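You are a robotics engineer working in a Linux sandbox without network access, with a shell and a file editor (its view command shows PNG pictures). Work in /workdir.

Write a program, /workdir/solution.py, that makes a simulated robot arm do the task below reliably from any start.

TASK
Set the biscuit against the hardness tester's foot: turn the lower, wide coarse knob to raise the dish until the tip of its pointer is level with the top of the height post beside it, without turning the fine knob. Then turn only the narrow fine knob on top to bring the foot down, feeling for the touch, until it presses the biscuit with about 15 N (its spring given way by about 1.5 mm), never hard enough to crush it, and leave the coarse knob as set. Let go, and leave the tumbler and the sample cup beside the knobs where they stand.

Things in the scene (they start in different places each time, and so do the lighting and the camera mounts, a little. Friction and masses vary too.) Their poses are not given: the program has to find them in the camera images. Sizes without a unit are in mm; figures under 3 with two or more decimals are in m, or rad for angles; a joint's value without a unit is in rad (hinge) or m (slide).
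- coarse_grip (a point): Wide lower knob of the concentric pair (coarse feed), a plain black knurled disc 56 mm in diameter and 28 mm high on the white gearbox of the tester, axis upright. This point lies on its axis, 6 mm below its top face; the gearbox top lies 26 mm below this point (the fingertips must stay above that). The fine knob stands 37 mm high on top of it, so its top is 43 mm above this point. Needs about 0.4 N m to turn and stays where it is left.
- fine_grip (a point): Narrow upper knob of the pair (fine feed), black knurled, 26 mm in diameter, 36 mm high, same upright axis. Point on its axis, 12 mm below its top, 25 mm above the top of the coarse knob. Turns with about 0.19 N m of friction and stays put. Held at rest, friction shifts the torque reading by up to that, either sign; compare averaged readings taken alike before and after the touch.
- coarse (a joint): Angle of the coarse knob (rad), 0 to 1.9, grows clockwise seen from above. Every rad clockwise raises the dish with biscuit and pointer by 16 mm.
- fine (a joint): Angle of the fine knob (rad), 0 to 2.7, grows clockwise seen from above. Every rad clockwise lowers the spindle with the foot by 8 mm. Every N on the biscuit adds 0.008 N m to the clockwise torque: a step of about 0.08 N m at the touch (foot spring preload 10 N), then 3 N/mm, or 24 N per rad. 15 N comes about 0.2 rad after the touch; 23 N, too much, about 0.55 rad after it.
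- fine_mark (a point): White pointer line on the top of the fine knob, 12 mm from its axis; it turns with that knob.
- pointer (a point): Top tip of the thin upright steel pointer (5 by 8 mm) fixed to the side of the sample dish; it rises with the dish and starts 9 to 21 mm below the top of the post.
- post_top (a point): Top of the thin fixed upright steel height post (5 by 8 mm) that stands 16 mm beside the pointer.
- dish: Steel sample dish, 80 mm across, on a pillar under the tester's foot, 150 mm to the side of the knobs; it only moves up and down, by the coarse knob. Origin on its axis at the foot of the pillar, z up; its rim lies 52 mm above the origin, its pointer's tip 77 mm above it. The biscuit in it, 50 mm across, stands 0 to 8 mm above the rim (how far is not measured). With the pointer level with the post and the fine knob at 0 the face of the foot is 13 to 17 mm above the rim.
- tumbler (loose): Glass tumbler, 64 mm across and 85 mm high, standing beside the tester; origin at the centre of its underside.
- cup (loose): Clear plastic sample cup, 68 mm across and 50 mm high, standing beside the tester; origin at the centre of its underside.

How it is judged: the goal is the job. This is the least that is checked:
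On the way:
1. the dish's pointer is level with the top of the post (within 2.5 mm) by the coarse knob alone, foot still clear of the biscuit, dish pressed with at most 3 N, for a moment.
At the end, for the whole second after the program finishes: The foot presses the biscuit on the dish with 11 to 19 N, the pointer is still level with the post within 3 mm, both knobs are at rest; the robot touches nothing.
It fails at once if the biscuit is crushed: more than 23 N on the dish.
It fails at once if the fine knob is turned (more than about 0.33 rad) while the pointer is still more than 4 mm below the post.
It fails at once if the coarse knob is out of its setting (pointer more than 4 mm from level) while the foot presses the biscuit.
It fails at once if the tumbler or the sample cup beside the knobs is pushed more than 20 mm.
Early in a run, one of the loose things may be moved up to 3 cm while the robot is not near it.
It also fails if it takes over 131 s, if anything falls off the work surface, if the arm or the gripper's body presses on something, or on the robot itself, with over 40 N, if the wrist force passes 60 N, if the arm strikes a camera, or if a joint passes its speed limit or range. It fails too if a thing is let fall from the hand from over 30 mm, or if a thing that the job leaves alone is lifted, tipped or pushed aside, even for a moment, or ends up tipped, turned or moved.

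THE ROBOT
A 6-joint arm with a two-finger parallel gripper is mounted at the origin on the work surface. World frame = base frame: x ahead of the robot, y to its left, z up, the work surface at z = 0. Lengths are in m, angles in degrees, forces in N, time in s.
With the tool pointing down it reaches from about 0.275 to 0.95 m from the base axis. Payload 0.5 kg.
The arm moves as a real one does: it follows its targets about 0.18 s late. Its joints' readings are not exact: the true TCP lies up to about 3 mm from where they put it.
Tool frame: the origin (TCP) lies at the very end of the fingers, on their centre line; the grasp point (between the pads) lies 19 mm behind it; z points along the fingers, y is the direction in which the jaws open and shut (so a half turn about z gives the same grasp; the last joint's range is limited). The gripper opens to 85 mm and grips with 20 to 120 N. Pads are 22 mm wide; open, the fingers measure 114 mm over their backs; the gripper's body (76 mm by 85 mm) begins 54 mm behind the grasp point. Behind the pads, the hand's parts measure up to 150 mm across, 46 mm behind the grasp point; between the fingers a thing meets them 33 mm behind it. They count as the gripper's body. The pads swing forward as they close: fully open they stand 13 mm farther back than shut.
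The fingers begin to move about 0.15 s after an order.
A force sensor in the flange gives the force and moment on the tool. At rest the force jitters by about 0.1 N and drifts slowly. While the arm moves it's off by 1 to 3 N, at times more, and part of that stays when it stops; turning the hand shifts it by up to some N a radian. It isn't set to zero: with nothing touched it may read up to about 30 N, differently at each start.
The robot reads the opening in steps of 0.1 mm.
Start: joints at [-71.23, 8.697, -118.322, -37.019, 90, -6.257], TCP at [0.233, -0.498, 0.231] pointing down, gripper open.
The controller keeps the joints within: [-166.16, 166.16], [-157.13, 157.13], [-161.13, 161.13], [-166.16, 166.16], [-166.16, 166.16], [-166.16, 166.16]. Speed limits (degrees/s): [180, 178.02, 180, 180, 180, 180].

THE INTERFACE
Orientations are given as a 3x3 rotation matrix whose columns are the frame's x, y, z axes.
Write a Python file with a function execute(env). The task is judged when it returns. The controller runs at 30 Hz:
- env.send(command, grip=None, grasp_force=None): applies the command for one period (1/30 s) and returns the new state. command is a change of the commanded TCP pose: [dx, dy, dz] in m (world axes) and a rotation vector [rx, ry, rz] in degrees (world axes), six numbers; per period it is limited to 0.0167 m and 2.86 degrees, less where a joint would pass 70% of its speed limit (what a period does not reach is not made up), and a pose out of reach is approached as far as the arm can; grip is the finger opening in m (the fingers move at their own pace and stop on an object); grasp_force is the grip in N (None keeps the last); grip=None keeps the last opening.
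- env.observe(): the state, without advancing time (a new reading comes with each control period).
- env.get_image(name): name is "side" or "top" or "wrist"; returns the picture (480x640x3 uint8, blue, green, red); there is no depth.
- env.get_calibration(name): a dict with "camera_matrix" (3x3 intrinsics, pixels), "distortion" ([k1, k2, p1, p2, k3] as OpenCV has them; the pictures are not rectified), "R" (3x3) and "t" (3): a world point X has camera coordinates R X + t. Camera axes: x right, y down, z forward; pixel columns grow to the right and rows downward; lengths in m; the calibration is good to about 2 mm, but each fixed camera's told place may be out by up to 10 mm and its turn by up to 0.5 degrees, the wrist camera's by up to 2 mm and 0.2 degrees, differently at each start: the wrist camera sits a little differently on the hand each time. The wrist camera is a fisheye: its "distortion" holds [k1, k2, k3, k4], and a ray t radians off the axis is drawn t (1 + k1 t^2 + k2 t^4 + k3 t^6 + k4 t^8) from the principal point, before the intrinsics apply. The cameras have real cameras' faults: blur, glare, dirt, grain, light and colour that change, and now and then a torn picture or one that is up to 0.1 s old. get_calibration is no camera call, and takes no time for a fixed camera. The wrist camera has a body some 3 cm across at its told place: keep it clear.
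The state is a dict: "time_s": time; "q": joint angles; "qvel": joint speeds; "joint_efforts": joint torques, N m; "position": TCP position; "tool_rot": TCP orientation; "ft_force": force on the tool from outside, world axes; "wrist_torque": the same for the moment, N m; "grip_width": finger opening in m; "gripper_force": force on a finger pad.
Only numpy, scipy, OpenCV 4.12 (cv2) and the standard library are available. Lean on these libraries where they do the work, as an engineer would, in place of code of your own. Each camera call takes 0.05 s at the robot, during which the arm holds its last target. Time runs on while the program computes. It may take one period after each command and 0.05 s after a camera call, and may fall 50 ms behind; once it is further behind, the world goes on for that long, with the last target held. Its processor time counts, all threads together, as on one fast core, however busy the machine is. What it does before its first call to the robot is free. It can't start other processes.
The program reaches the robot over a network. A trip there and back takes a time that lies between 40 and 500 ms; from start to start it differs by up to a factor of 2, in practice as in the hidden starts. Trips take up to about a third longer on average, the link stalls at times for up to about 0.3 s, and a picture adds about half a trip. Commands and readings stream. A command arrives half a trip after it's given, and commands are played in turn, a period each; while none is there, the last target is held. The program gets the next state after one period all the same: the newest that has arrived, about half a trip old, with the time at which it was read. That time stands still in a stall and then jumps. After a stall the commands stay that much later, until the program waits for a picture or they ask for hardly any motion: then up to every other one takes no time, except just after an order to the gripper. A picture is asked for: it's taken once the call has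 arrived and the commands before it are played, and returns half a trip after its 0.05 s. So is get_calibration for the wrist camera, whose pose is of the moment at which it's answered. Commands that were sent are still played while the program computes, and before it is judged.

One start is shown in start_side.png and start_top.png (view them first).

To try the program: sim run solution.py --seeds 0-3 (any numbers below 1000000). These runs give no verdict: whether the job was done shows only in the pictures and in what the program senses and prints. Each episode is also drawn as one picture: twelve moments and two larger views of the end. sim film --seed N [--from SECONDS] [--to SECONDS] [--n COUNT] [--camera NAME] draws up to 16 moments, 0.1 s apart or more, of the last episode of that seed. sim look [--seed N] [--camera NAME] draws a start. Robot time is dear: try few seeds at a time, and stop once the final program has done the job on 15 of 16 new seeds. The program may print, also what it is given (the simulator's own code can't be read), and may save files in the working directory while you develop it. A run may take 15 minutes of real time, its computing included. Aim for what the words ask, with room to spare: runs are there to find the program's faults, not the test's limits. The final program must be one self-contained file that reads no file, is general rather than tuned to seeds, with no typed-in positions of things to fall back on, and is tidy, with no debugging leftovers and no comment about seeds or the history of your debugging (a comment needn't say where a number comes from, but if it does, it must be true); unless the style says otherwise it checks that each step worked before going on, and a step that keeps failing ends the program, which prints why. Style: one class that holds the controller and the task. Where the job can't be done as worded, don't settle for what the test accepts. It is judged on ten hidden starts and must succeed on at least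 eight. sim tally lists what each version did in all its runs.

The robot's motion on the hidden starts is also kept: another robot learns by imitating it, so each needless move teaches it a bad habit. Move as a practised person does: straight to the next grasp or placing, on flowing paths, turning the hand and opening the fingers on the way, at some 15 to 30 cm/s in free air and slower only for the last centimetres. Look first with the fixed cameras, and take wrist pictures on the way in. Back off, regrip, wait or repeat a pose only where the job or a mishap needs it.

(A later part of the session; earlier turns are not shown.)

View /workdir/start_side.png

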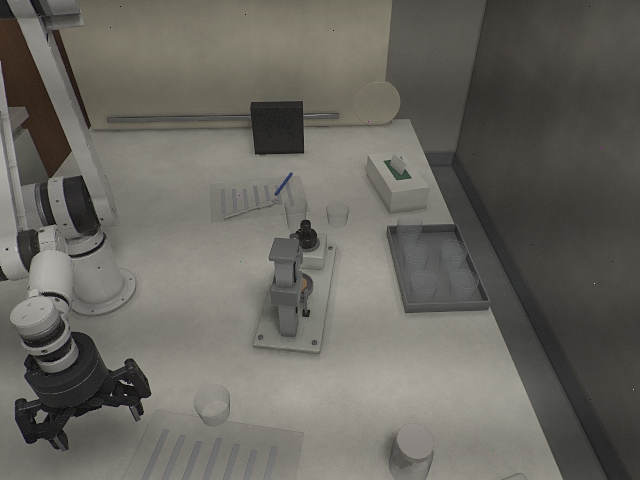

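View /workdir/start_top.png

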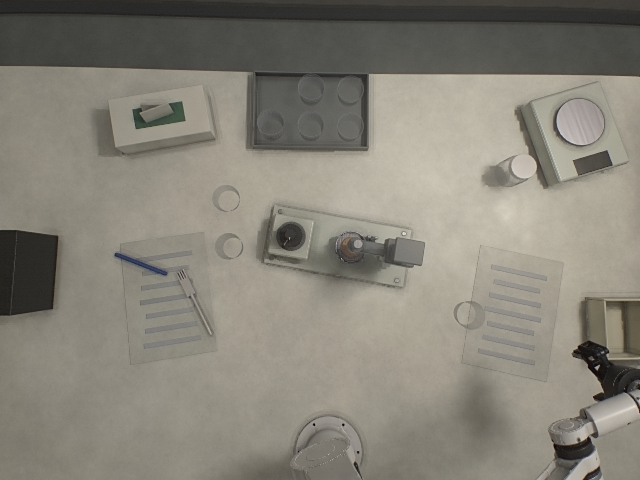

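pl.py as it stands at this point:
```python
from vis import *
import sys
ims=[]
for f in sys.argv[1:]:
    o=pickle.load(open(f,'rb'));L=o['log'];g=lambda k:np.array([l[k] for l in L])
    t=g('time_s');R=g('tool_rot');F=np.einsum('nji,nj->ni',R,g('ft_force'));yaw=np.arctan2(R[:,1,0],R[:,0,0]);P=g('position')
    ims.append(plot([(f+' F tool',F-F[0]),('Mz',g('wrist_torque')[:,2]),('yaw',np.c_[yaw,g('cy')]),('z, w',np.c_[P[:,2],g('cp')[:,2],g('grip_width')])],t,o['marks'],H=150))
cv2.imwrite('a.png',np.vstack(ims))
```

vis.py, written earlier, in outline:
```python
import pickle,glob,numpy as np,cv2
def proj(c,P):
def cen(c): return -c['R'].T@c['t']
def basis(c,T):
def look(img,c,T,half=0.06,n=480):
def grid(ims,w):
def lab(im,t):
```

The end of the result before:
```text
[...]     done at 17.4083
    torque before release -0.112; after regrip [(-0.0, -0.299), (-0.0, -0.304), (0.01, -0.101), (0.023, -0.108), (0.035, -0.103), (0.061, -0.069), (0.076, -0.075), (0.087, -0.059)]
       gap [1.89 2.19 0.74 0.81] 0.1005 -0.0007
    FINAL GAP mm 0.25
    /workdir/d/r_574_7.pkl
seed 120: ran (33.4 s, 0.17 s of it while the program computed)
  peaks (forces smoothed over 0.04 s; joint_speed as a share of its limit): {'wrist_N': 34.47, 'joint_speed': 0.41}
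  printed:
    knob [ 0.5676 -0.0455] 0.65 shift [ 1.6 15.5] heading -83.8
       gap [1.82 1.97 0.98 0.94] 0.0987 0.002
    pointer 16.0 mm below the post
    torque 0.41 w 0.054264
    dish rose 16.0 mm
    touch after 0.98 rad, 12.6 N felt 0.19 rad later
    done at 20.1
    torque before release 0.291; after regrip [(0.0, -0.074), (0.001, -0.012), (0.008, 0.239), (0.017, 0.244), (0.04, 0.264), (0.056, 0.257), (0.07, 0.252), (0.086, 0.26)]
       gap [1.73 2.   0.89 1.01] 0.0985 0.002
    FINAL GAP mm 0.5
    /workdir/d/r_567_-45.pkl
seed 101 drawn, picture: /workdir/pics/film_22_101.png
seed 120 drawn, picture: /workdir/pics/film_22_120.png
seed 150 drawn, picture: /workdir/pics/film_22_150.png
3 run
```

```bash
cd /workdir; python3 pl.py d/r_481_109.pkl d/r_574_7.pkl d/r_567_-45.pkl
```

View /workdir/a.png

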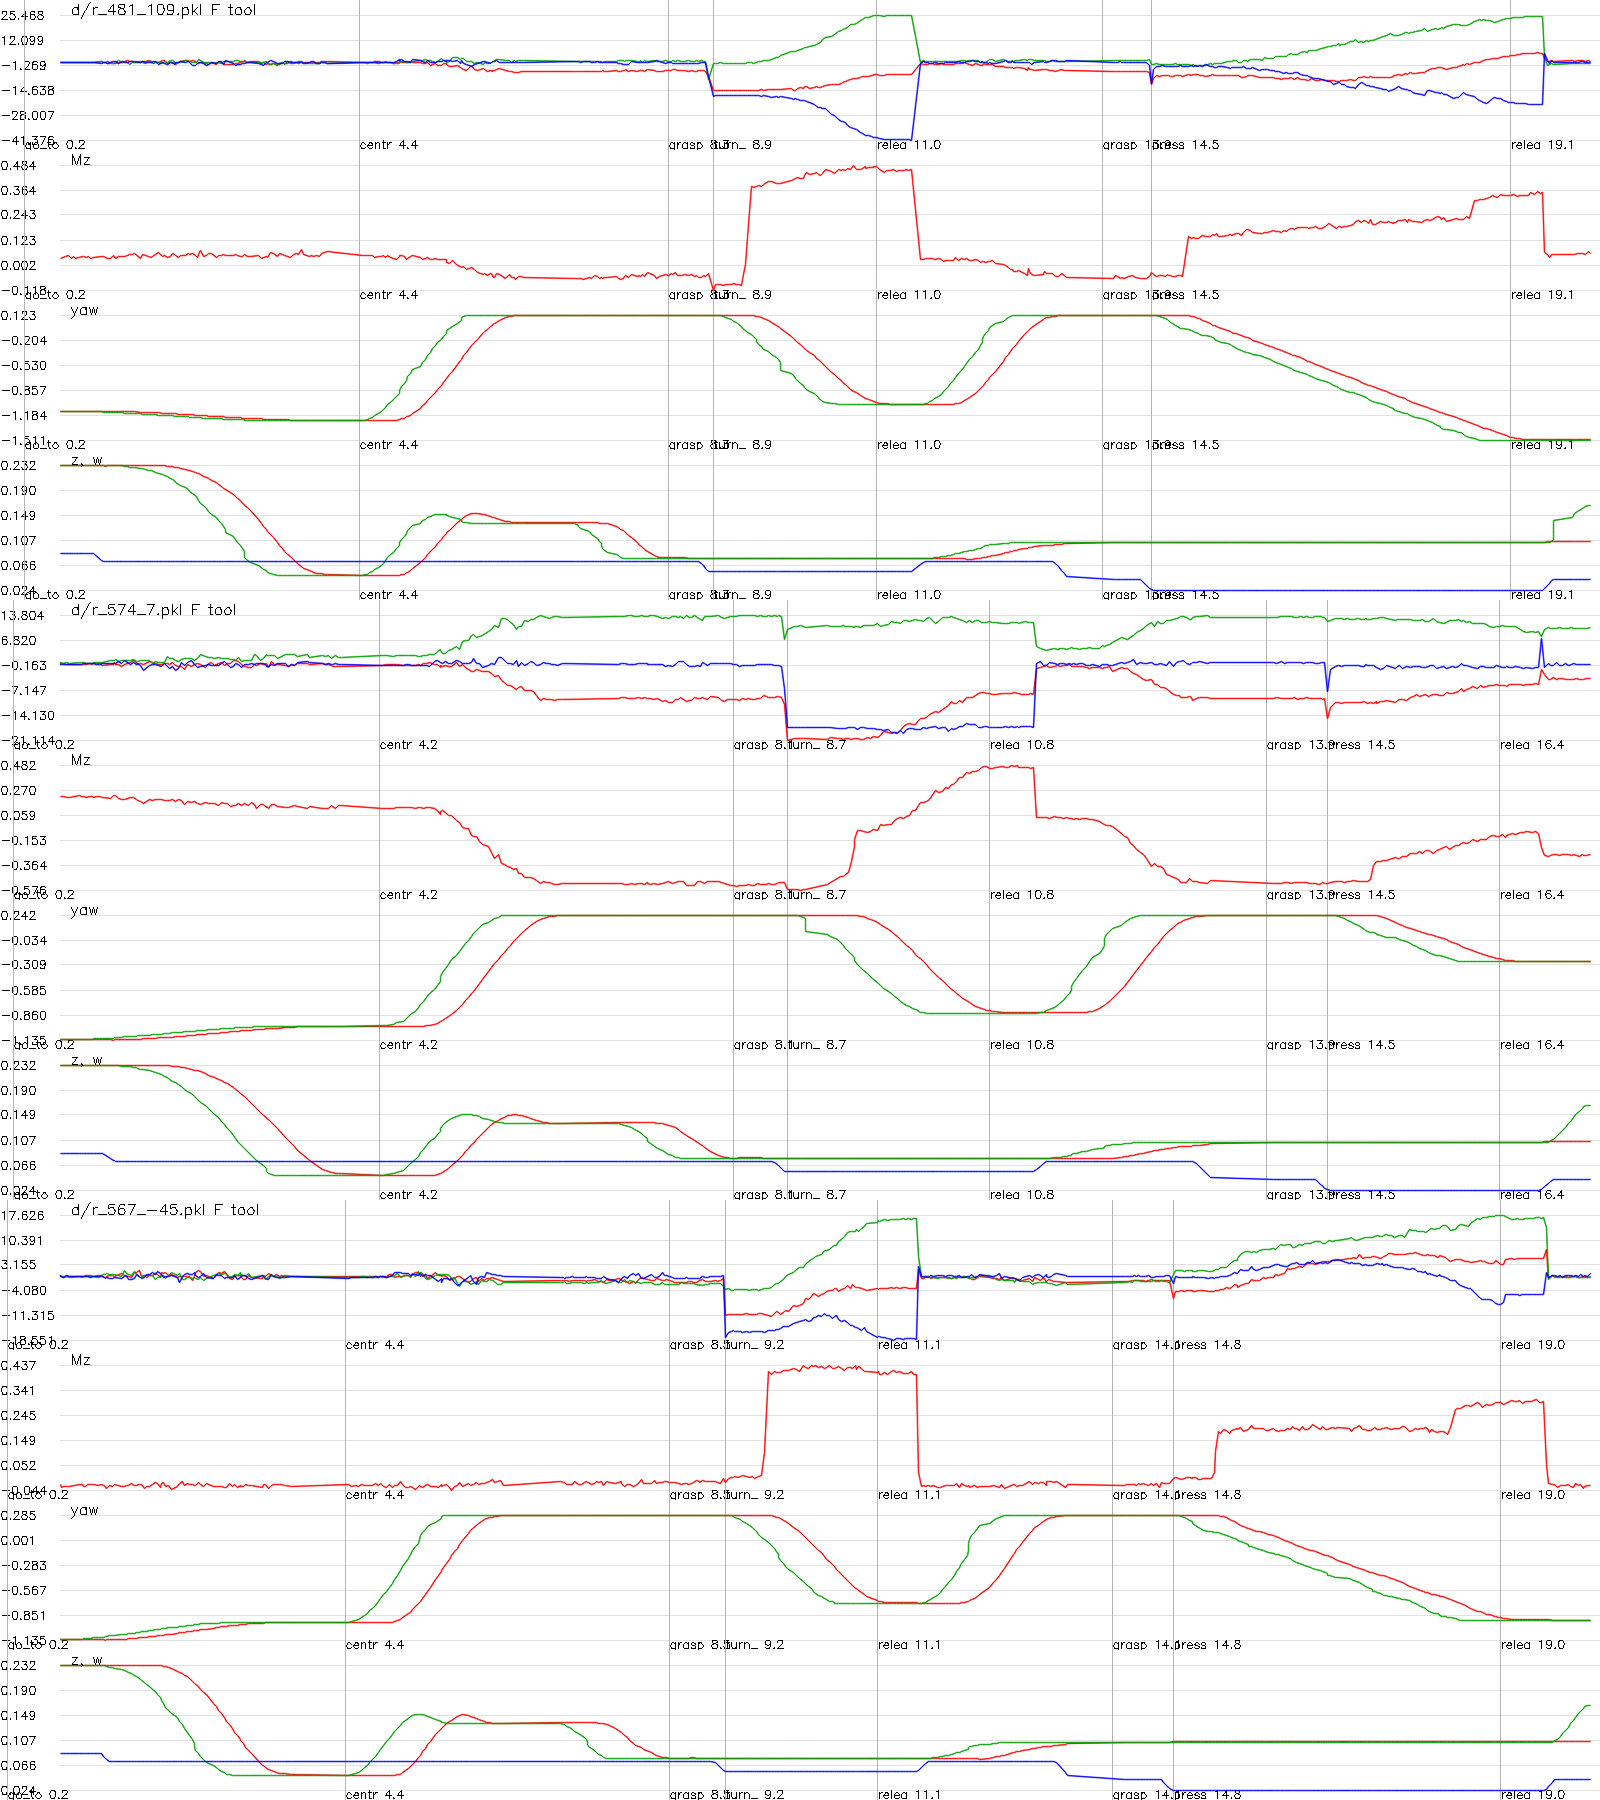

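```bash
cd /workdir; python3 - <<'E'
from vis import *
ims=[]
for f in sorted(glob.glob('d/r_*'))+glob.glob('d/p1_*'):
    o=pickle.load(open(f,'rb'));L=o['log'];g=lambda k:np.array([l[k] for l in L])
    q=np.radians(g('q')[:,5]);m=g('wrist_torque')[:,2];fr=g('gripper_force')<1;t=g('time_s')
    im=np.full((450,480,3),255,np.uint8);lo,hi=m.min(),m.max()
    for a,b,c,tt in zip(q,m,fr,t):
        cv2.circle(im,(int((a-q.min())/np.ptp(q)*460+10),int(440-(b-lo)/(hi-lo)*420)),1,(int(255-tt/t[-1]*255),0,int(tt/t[-1]*255)) if c else (0,160,0),-1)
    ims.append(lab(im,'%s q6 %.2f..%.2f M %.2f..%.2f'%(f[2:-4],q.min(),q.max(),lo,hi)))
cv2.imwrite('a.png',grid(ims,4))
o=pickle.load(open('d/r_481_109.pkl','rb'));L=o['log'];l0=[l for l in L if l['time_s']>8.5][0]
for l in L[::4]:
    if 8.0<l['time_s']<12 or 14<l['time_s']: print('%.2f'%l['time_s'],((l['position']-l['cp'])*1e3).round(2),(l['tool_rot'][:2,2]*1e3).round(1),'F',(l['ft_force']-l['tool_rot']@l0['tool_rot'].T@l0['ft_force']).round(0),'dq',(np.radians(l['q']-l0['q'])*1e3)[:5].round(2),'tau',(l['joint_efforts']-l0['joint_efforts']).round(2))
E
```

View /workdir/a.png

```text
8.02 [ 1.1  -3.17 19.19] [2.5 0.2] F [ 0.  1. -1.] dq [ -5.45 -49.44   4.33  53.3   -0.01] tau [ 0.03 -2.66  0.65 -0.06 -0.05  0.02]
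8.20 [ 0.78 -1.55  4.01] [-1.1 -0.1] F [-0.  0. -1.] dq [-2.09 -7.41  1.83 12.42 -0.  ] tau [-0.07 -9.84  0.33 -0.06 -0.08 -0.05]
8.35 [ 0.66 -0.81  1.54] [0.3 0. ] F [ 0. -0. -0.] dq [-0.58 -0.1   0.48  2.3  -0.01] tau [-0.05 -3.01  0.05  0.   -0.09  0.07]
8.43 [ 0.82 -0.61  1.67] [1.7 0.2] F [ 1.  0. -0.] dq [-0.2  -0.    0.24  0.62 -0.01] tau [-0.03 -1.28 -0.07 -0.03 -0.06  0.01]
8.61 [ 0.6  -0.48  1.39] [1.5 0.2] F [-0. -0. -0.] dq [ 0.1   0.55 -0.23 -0.25 -0.01] tau [-0.03 -1.43 -0.03 -0.01 -0.02  0.06]
8.73 [ 0.34 -0.48  0.94] [0.6 0.1] F [ 0.  0. -0.] dq [ 0.17  1.34 -0.45 -0.33 -0.01] tau [ 0.06 -1.69 -0.04 -0.06 -0.03  0.03]
8.86 [0.3  0.25 0.9 ] [0.5 2.9] F [-4.  9.  7.] dq [ 0.4   1.55 -0.44 -0.7   2.87] tau [-0.58 -1.3  -0.15  0.15 -1.32 -0.02]
9.01 [0.43 0.32 1.1 ] [1.9 2.4] F [-11.  -0.  17.] dq [ 0.84  1.41 -0.79 -2.33  2.13] tau [-0.97 -1.26  0.18  0.7  -0.55  0.01]
9.15 [0.43 0.33 1.1 ] [1.9 2.4] F [-11.  -0.  17.] dq [ 0.85  1.42 -0.78 -2.33  2.15] tau [-0.94 -1.32  0.1   0.65 -0.54  0.02]
9.28 [0.43 0.33 1.1 ] [1.9 2.4] F [-10.  -0.  17.] dq [ 0.85  1.41 -0.78 -2.32  2.14] tau [-0.97 -1.31  0.15  0.68 -0.57  0.02]
9.40 [0.43 0.32 1.1 ] [2.  2.3] F [-11.  -0.  17.] dq [ 0.87  1.41 -0.78 -2.33  2.05] tau [-0.98 -1.27  0.14  0.69 -0.59  0.5 ]
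9.49 [0.44 0.3  1.1 ] [2.  2.2] F [-11.  -1.  17.] dq [ 0.88  1.41 -0.78 -2.34  1.95] tau [-1.03 -1.34  0.13  0.69 -0.57  0.57]
9.66 [0.44 0.19 1.1 ] [2.  1.7] F [-10.  -1.  18.] dq [ 0.84  1.41 -0.79 -2.33  1.49] tau [-0.99 -1.31  0.08  0.69 -0.49  0.55]
9.78 [0.45 0.09 1.1 ] [2.  1.3] F [-10.  -3.  18.] dq [ 0.84  1.42 -0.8  -2.33  1.03] tau [-0.99 -1.3   0.1   0.67 -0.37  0.61]
9.94 [ 0.44 -0.11  1.08] [2.1 0.4] F [-11.  -3.  19.] dq [ 0.82  1.4  -0.83 -2.28  0.17] tau [-0.94 -1.3   0.14  0.68 -0.11  0.6 ]
10.06 [ 0.42 -0.25  1.07] [ 2.1 -0.2] F [-11.  -4.  20.] dq [ 0.82  1.38 -0.93 -2.34 -0.48] tau [-0.95 -1.25  0.24  0.66 -0.02  0.53]
10.20 [ 0.39 -0.4   1.05] [ 2.1 -0.9] F [-11.  -4.  22.] dq [ 0.81  1.37 -0.98 -2.29 -1.16] tau [-0.95 -1.26  0.39  0.73  0.14  0.56]
10.28 [ 0.35 -0.49  1.03] [ 2.1 -1.3] F [-13.  -5.  24.] dq [ 0.8   1.35 -1.1  -2.35 -1.54] tau [-0.93 -1.27  0.35  0.7   0.17  0.53]
10.46 [ 0.24 -0.72  0.98] [ 2.  -2.3] F [-15.  -7.  28.] dq [ 0.78  1.31 -1.34 -2.37 -2.51] tau [-0.96 -1.31  0.7   0.72  0.43  0.6 ]
10.59 [ 0.15 -0.86  0.94] [ 1.9 -2.9] F [-16.  -8.  32.] dq [ 0.78  1.26 -1.55 -2.39 -3.11] tau [-1.   -1.3   0.89  0.65  0.56  0.59]
10.73 [ 0.05 -0.97  0.89] [ 2.  -3.4] F [-18.  -9.  36.] dq [ 0.77  1.24 -1.84 -2.64 -3.57] tau [-0.97 -1.26  1.12  0.79  0.64  0.55]
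10.86 [-0.02 -1.04  0.87] [ 1.9 -3.6] F [-21. -11.  39.] dq [ 0.77  1.2  -2.   -2.69 -3.83] tau [-0.94 -1.27  1.25  0.78  0.68  0.55]
10.96 [-0.07 -1.07  0.85] [ 1.9 -3.8] F [-22. -11.  40.] dq [ 0.78  1.2  -2.1  -2.72 -3.96] tau [-1.01 -1.25  1.3   0.78  0.74  0.49]
11.12 [-0.1  -1.08  0.83] [ 1.9 -3.8] F [-22. -10.  40.] dq [ 0.78  1.19 -2.17 -2.75 -4.03] tau [-0.96 -1.23  1.38  0.8   0.69  0.52]
11.28 [-0.11 -1.09  0.83] [ 1.9 -3.9] F [-22. -10.  41.] dq [ 0.77  1.18 -2.19 -2.77 -4.06] tau [-1.01 -1.22  1.39  0.81  0.71  0.51]
11.34 [-0.11 -1.09  0.83] [ 1.8 -3.9] F [-22. -11.  41.] dq [ 0.78  1.19 -2.18 -2.76 -4.05] tau [-0.97 -1.26  1.39  0.83  0.7   0.58]
11.55 [-0.21 -0.53  0.56] [ 1.  -1.3] F [ 3. -3. -0.] dq [ 0.79  1.8  -2.   -2.56 -1.42] tau [-1.05 -1.89  1.37  0.91  0.28  0.04]
11.67 [-0.29 -0.42 -0.32] [ 0.7 -0.9] F [ 2. -3.  0.] dq [ 0.81  1.81 -2.08 -2.49 -0.94] tau [-1.55 -1.74  2.04  1.26  0.29  0.05]
11.82 [-0.3  -0.33 -2.57] [ 0.7 -0.4] F [ 2. -3.  0.] dq [ 0.82  1.81 -2.08 -2.48 -0.5 ] tau [-2.08 -1.8   2.88  1.77  0.32  0.03]
11.93 [-0.48 -0.31 -6.  ] [-0.2 -0.3] F [ 2. -3. -0.] dq [ 0.82  1.81 -2.06 -1.6  -0.3 ] tau [-2.59 -3.03  3.58  1.76  0.28 -0.69]
14.06 [ 0.06 -0.17  0.62] [-0.1  0. ] F [-0. -0. -1.] dq [  0.82 -73.33   8.38  83.86   0.04] tau [ -6.64 -19.14   7.43   1.77   0.23  -0.61]
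14.17 [ 0.08 -0.18  0.65] [-0.1  0.1] F [-0. -1. -1.] dq [  0.81 -73.37   8.41  83.87   0.04] tau [ -7.09 -19.12   7.45   1.77   0.28  -0.63]
14.34 [ 0.09 -0.17  0.66] [-0.   0.1] F [-0. -0. -0.] dq [  0.82 -73.38   8.43  83.88   0.04] tau [ -7.79 -19.15   7.46   1.84   0.23  -0.58]
14.49 [0.18 0.25 0.87] [0.3 1.9] F [-7.  1. 11.] dq [  0.89 -73.7    8.56  83.83   1.81] tau [ -8.31 -16.06   7.     1.75  -0.13  -0.65]
14.62 [0.1  0.24 0.97] [0.  1.9] F [-3.  1.  1.] dq [  0.88 -74.12   8.55  84.52   1.83] tau [ -8.82 -17.32   7.29   1.57  -0.38  -0.6 ]
14.72 [0.1  0.23 0.96] [0.  1.9] F [-3.  1.  1.] dq [  0.86 -74.11   8.56  84.53   1.83] tau [ -9.22 -17.34   7.32   1.5   -0.58  -0.57]
14.85 [0.1  0.24 0.97] [0.  1.9] F [-3.  1.  1.] dq [  0.88 -74.13   8.56  84.53   1.83] tau [ -9.77 -17.16   7.31   1.53  -0.82  -0.36]
15.02 [0.1  0.2  0.97] [0.  1.6] F [-2.  2.  2.] dq [  0.91 -74.12   8.56  84.53   1.58] tau [-10.51 -15.99   7.2    1.34  -0.93   0.23]
15.13 [0.1  0.14 0.97] [0.1 1.4] F [-2.  2.  2.] dq [  0.89 -74.13   8.55  84.52   1.32] tau [-10.58 -15.86   7.2    1.3   -0.92   0.26]
15.29 [0.11 0.06 0.97] [0.1 1. ] F [-2.  1.  2.] dq [  0.89 -74.12   8.55  84.52   0.95] tau [-10.55 -15.89   7.18   1.32  -0.84   0.21]
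15.38 [0.11 0.02 0.96] [0.1 0.8] F [-2.  1.  2.] dq [  0.88 -74.12   8.54  84.55   0.77] tau [-10.6  -15.89   7.18   1.33  -0.87   0.23]
15.53 [ 0.12 -0.05  0.96] [0.1 0.5] F [-2.  0.  2.] dq [  0.87 -74.11   8.55  84.55   0.46] tau [-10.62 -15.87   7.23   1.3   -0.79   0.25]
15.66 [ 0.11 -0.1   0.96] [0.1 0.3] F [-3.  0.  2.] dq [  0.87 -74.13   8.53  84.56   0.22] tau [-10.61 -15.83   7.18   1.32  -0.68   0.26]
15.78 [ 0.12 -0.16  0.96] [0.1 0. ] F [-3. -0.  2.] dq [  0.86 -74.14   8.52  84.56  -0.02] tau [-10.64 -15.95   7.23   1.31  -0.65   0.26]
15.96 [ 0.11 -0.25  0.94] [ 0.1 -0.4] F [-4. -1.  3.] dq [  0.85 -74.13   8.5   84.59  -0.41] tau [-10.59 -15.91   7.22   1.33  -0.59   0.28]
16.10 [ 0.09 -0.31  0.93] [ 0.1 -0.7] F [-5. -1.  5.] dq [  0.85 -74.14   8.47  84.62  -0.69] tau [-10.64 -15.89   7.19   1.29  -0.52   0.27]
16.23 [ 0.09 -0.36  0.94] [ 0.1 -0.9] F [-5. -1.  5.] dq [  0.85 -74.15   8.47  84.64  -0.93] tau [-10.62 -15.91   7.21   1.33  -0.41   0.25]
16.34 [ 0.08 -0.41  0.93] [ 0.1 -1.1] F [-5. -2.  5.] dq [  0.85 -74.16   8.45  84.67  -1.15] tau [-10.6  -15.92   7.2    1.3   -0.47   0.24]
16.48 [ 0.06 -0.49  0.92] [ 0.  -1.4] F [-7. -3.  7.] dq [  0.84 -74.18   8.44  84.8   -1.45] tau [-10.61 -15.85   7.23   1.34  -0.34   0.25]
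16.61 [ 0.05 -0.54  0.91] [ 0.  -1.7] F [-8. -3.  8.] dq [  0.84 -74.18   8.43  84.83  -1.71] tau [-10.59 -15.85   7.1    1.24  -0.25   0.32]
16.77 [ 0.02 -0.61  0.89] [-0.1 -2. ] F [-9. -4. 10.] dq [  0.83 -74.21   8.41  84.99  -2.  ] tau [-10.59 -15.88   7.21   1.25  -0.22   0.3 ]
16.88 [ 0.01 -0.64  0.89] [-0.1 -2.2] F [-10.  -4.  10.] dq [  0.84 -74.22   8.42  85.06  -2.17] tau [-10.58 -15.84   7.2    1.18  -0.15   0.32]
17.02 [-0.02 -0.7   0.87] [-0.2 -2.4] F [-11.  -5.  13.] dq [  0.84 -74.23   8.4   85.17  -2.4 ] tau [-10.58 -15.93   7.18   1.18  -0.09   0.32]
17.15 [-0.1  -0.75  0.89] [-0.5 -2.6] F [-10.  -5.  10.] dq [  0.83 -74.43   8.38  85.66  -2.57] tau [-10.6  -15.04   7.19   0.96  -0.08   0.28]
17.27 [-0.12 -0.79  0.88] [-0.6 -2.8] F [-10.  -5.  12.] dq [  0.82 -74.46   8.37  85.79  -2.76] tau [-10.61 -15.31   7.21   0.95  -0.06   0.29]
17.43 [-0.16 -0.85  0.85] [-0.8 -3.1] F [-12.  -6.  14.] dq [  0.81 -74.48   8.34  85.96  -3.  ] tau [-10.66 -15.25   7.2    0.85   0.04   0.32]
17.56 [-0.2  -0.88  0.85] [-0.9 -3.2] F [-13.  -6.  14.] dq [  0.82 -74.55   8.32  86.13  -3.13] tau [-10.56 -14.46   7.18   0.73  -0.     0.31]
17.66 [-0.25 -0.91  0.86] [-1.1 -3.3] F [-13.  -6.  13.] dq [  0.8  -74.68   8.31  86.49  -3.21] tau [-10.63 -14.73   7.2    0.64  -0.01   0.24]
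17.77 [-0.29 -0.94  0.85] [-1.2 -3.5] F [-13.  -7.  15.] dq [  0.82 -74.71   8.29  86.61  -3.36] tau [-10.58 -14.72   7.19   0.65   0.1    0.3 ]
17.95 [-0.34 -0.98  0.83] [-1.4 -3.7] F [-16.  -8.  17.] dq [  0.82 -74.76   8.26  86.83  -3.51] tau [-10.56 -14.11   7.21   0.54   0.15   0.29]
18.09 [-0.42 -1.    0.84] [-1.7 -3.7] F [-15.  -9.  15.] dq [  0.82 -74.94   8.24  87.27  -3.56] tau [-10.62 -14.09   7.21   0.35   0.15   0.27]
18.17 [-0.43 -1.02  0.83] [-1.7 -3.8] F [-16.  -9.  16.] dq [  0.82 -74.95   8.23  87.34  -3.64] tau [-10.54 -14.1    7.18   0.4    0.17   0.24]
18.36 [-0.48 -1.05  0.81] [-1.9 -3.9] F [-18.  -9.  18.] dq [  0.81 -74.99   8.21  87.55  -3.73] tau [-10.68 -14.05   7.17   0.35   0.13   0.25]
18.46 [-0.55 -1.05  0.83] [-2.1 -4. ] F [-17.  -9.  16.] dq [  0.81 -75.17   8.19  87.96  -3.75] tau [-10.58 -13.5    7.12   0.11   0.14   0.29]
18.62 [-0.61 -1.06  0.8 ] [-2.4 -4. ] F [-20. -10.  19.] dq [  0.82 -75.2    8.15  88.16  -3.78] tau [-10.57 -13.54   7.21   0.12   0.15   0.39]
18.74 [-0.63 -1.07  0.79] [-2.5 -4.1] F [-20. -11.  22.] dq [  0.82 -75.23   8.15  88.28  -3.83] tau [-10.65 -13.52   7.23   0.07   0.18   0.38]
18.88 [-0.71 -1.08  0.82] [-2.7 -4.1] F [-20. -10.  19.] dq [  0.83 -75.44   8.13  88.73  -3.83] tau [-10.61 -12.99   7.15  -0.14   0.17   0.38]
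19.02 [-0.75 -1.09  0.79] [-2.9 -4.1] F [-22. -10.  21.] dq [  0.82 -75.45   8.1   88.88  -3.81] tau [-10.61 -12.98   7.21  -0.15   0.17   0.39]
19.14 [-0.78 -1.08  0.77] [-3.  -4.1] F [-23. -10.  22.] dq [  0.83 -75.45   8.08  88.97  -3.81] tau [-10.63 -12.97   7.17  -0.12   0.17   0.37]
19.27 [-0.79 -1.08  0.77] [-3.  -4.1] F [-23. -11.  22.] dq [  0.83 -75.46   8.09  89.01  -3.8 ] tau [-10.55 -13.02   7.17  -0.2    0.18   0.32]
19.43 [-0.79 -1.08  0.77] [-3.  -4.1] F [-23. -11.  22.] dq [  0.83 -75.45   8.08  89.01  -3.8 ] tau [-10.61 -12.97   7.21  -0.22   0.1    0.36]
19.54 [ 0.05 -1.05  0.55] [-0.7 -3.7] F [ 2. -5.  0.] dq [  0.62 -75.29   8.97  87.41  -3.6 ] tau [-10.03 -12.99   6.92   0.09   0.25   0.07]
19.59 [  0.07  -1.05 -13.13] [-0.7 -3.4] F [ 2. -5. -0.] dq [  0.54 -75.27   8.98  87.35  -3.38] tau [-10.05 -12.01   6.79  -0.11   0.25   0.05]
19.59 [  0.07  -1.05 -35.53] [-0.7 -3.4] F [ 2. -5. -0.] dq [  0.54 -75.27   8.98  87.35  -3.38] tau [-10.05 -12.01   6.79  -0.11   0.25   0.05]
19.97 [  0.61  -0.57 -54.62] [ 1.8 -0.5] F [ 1. -5. -1.] dq [  0.21 -75.25   8.94  84.54  -0.69] tau [-10.11  -5.     6.04  -0.01   0.26   0.05]
```

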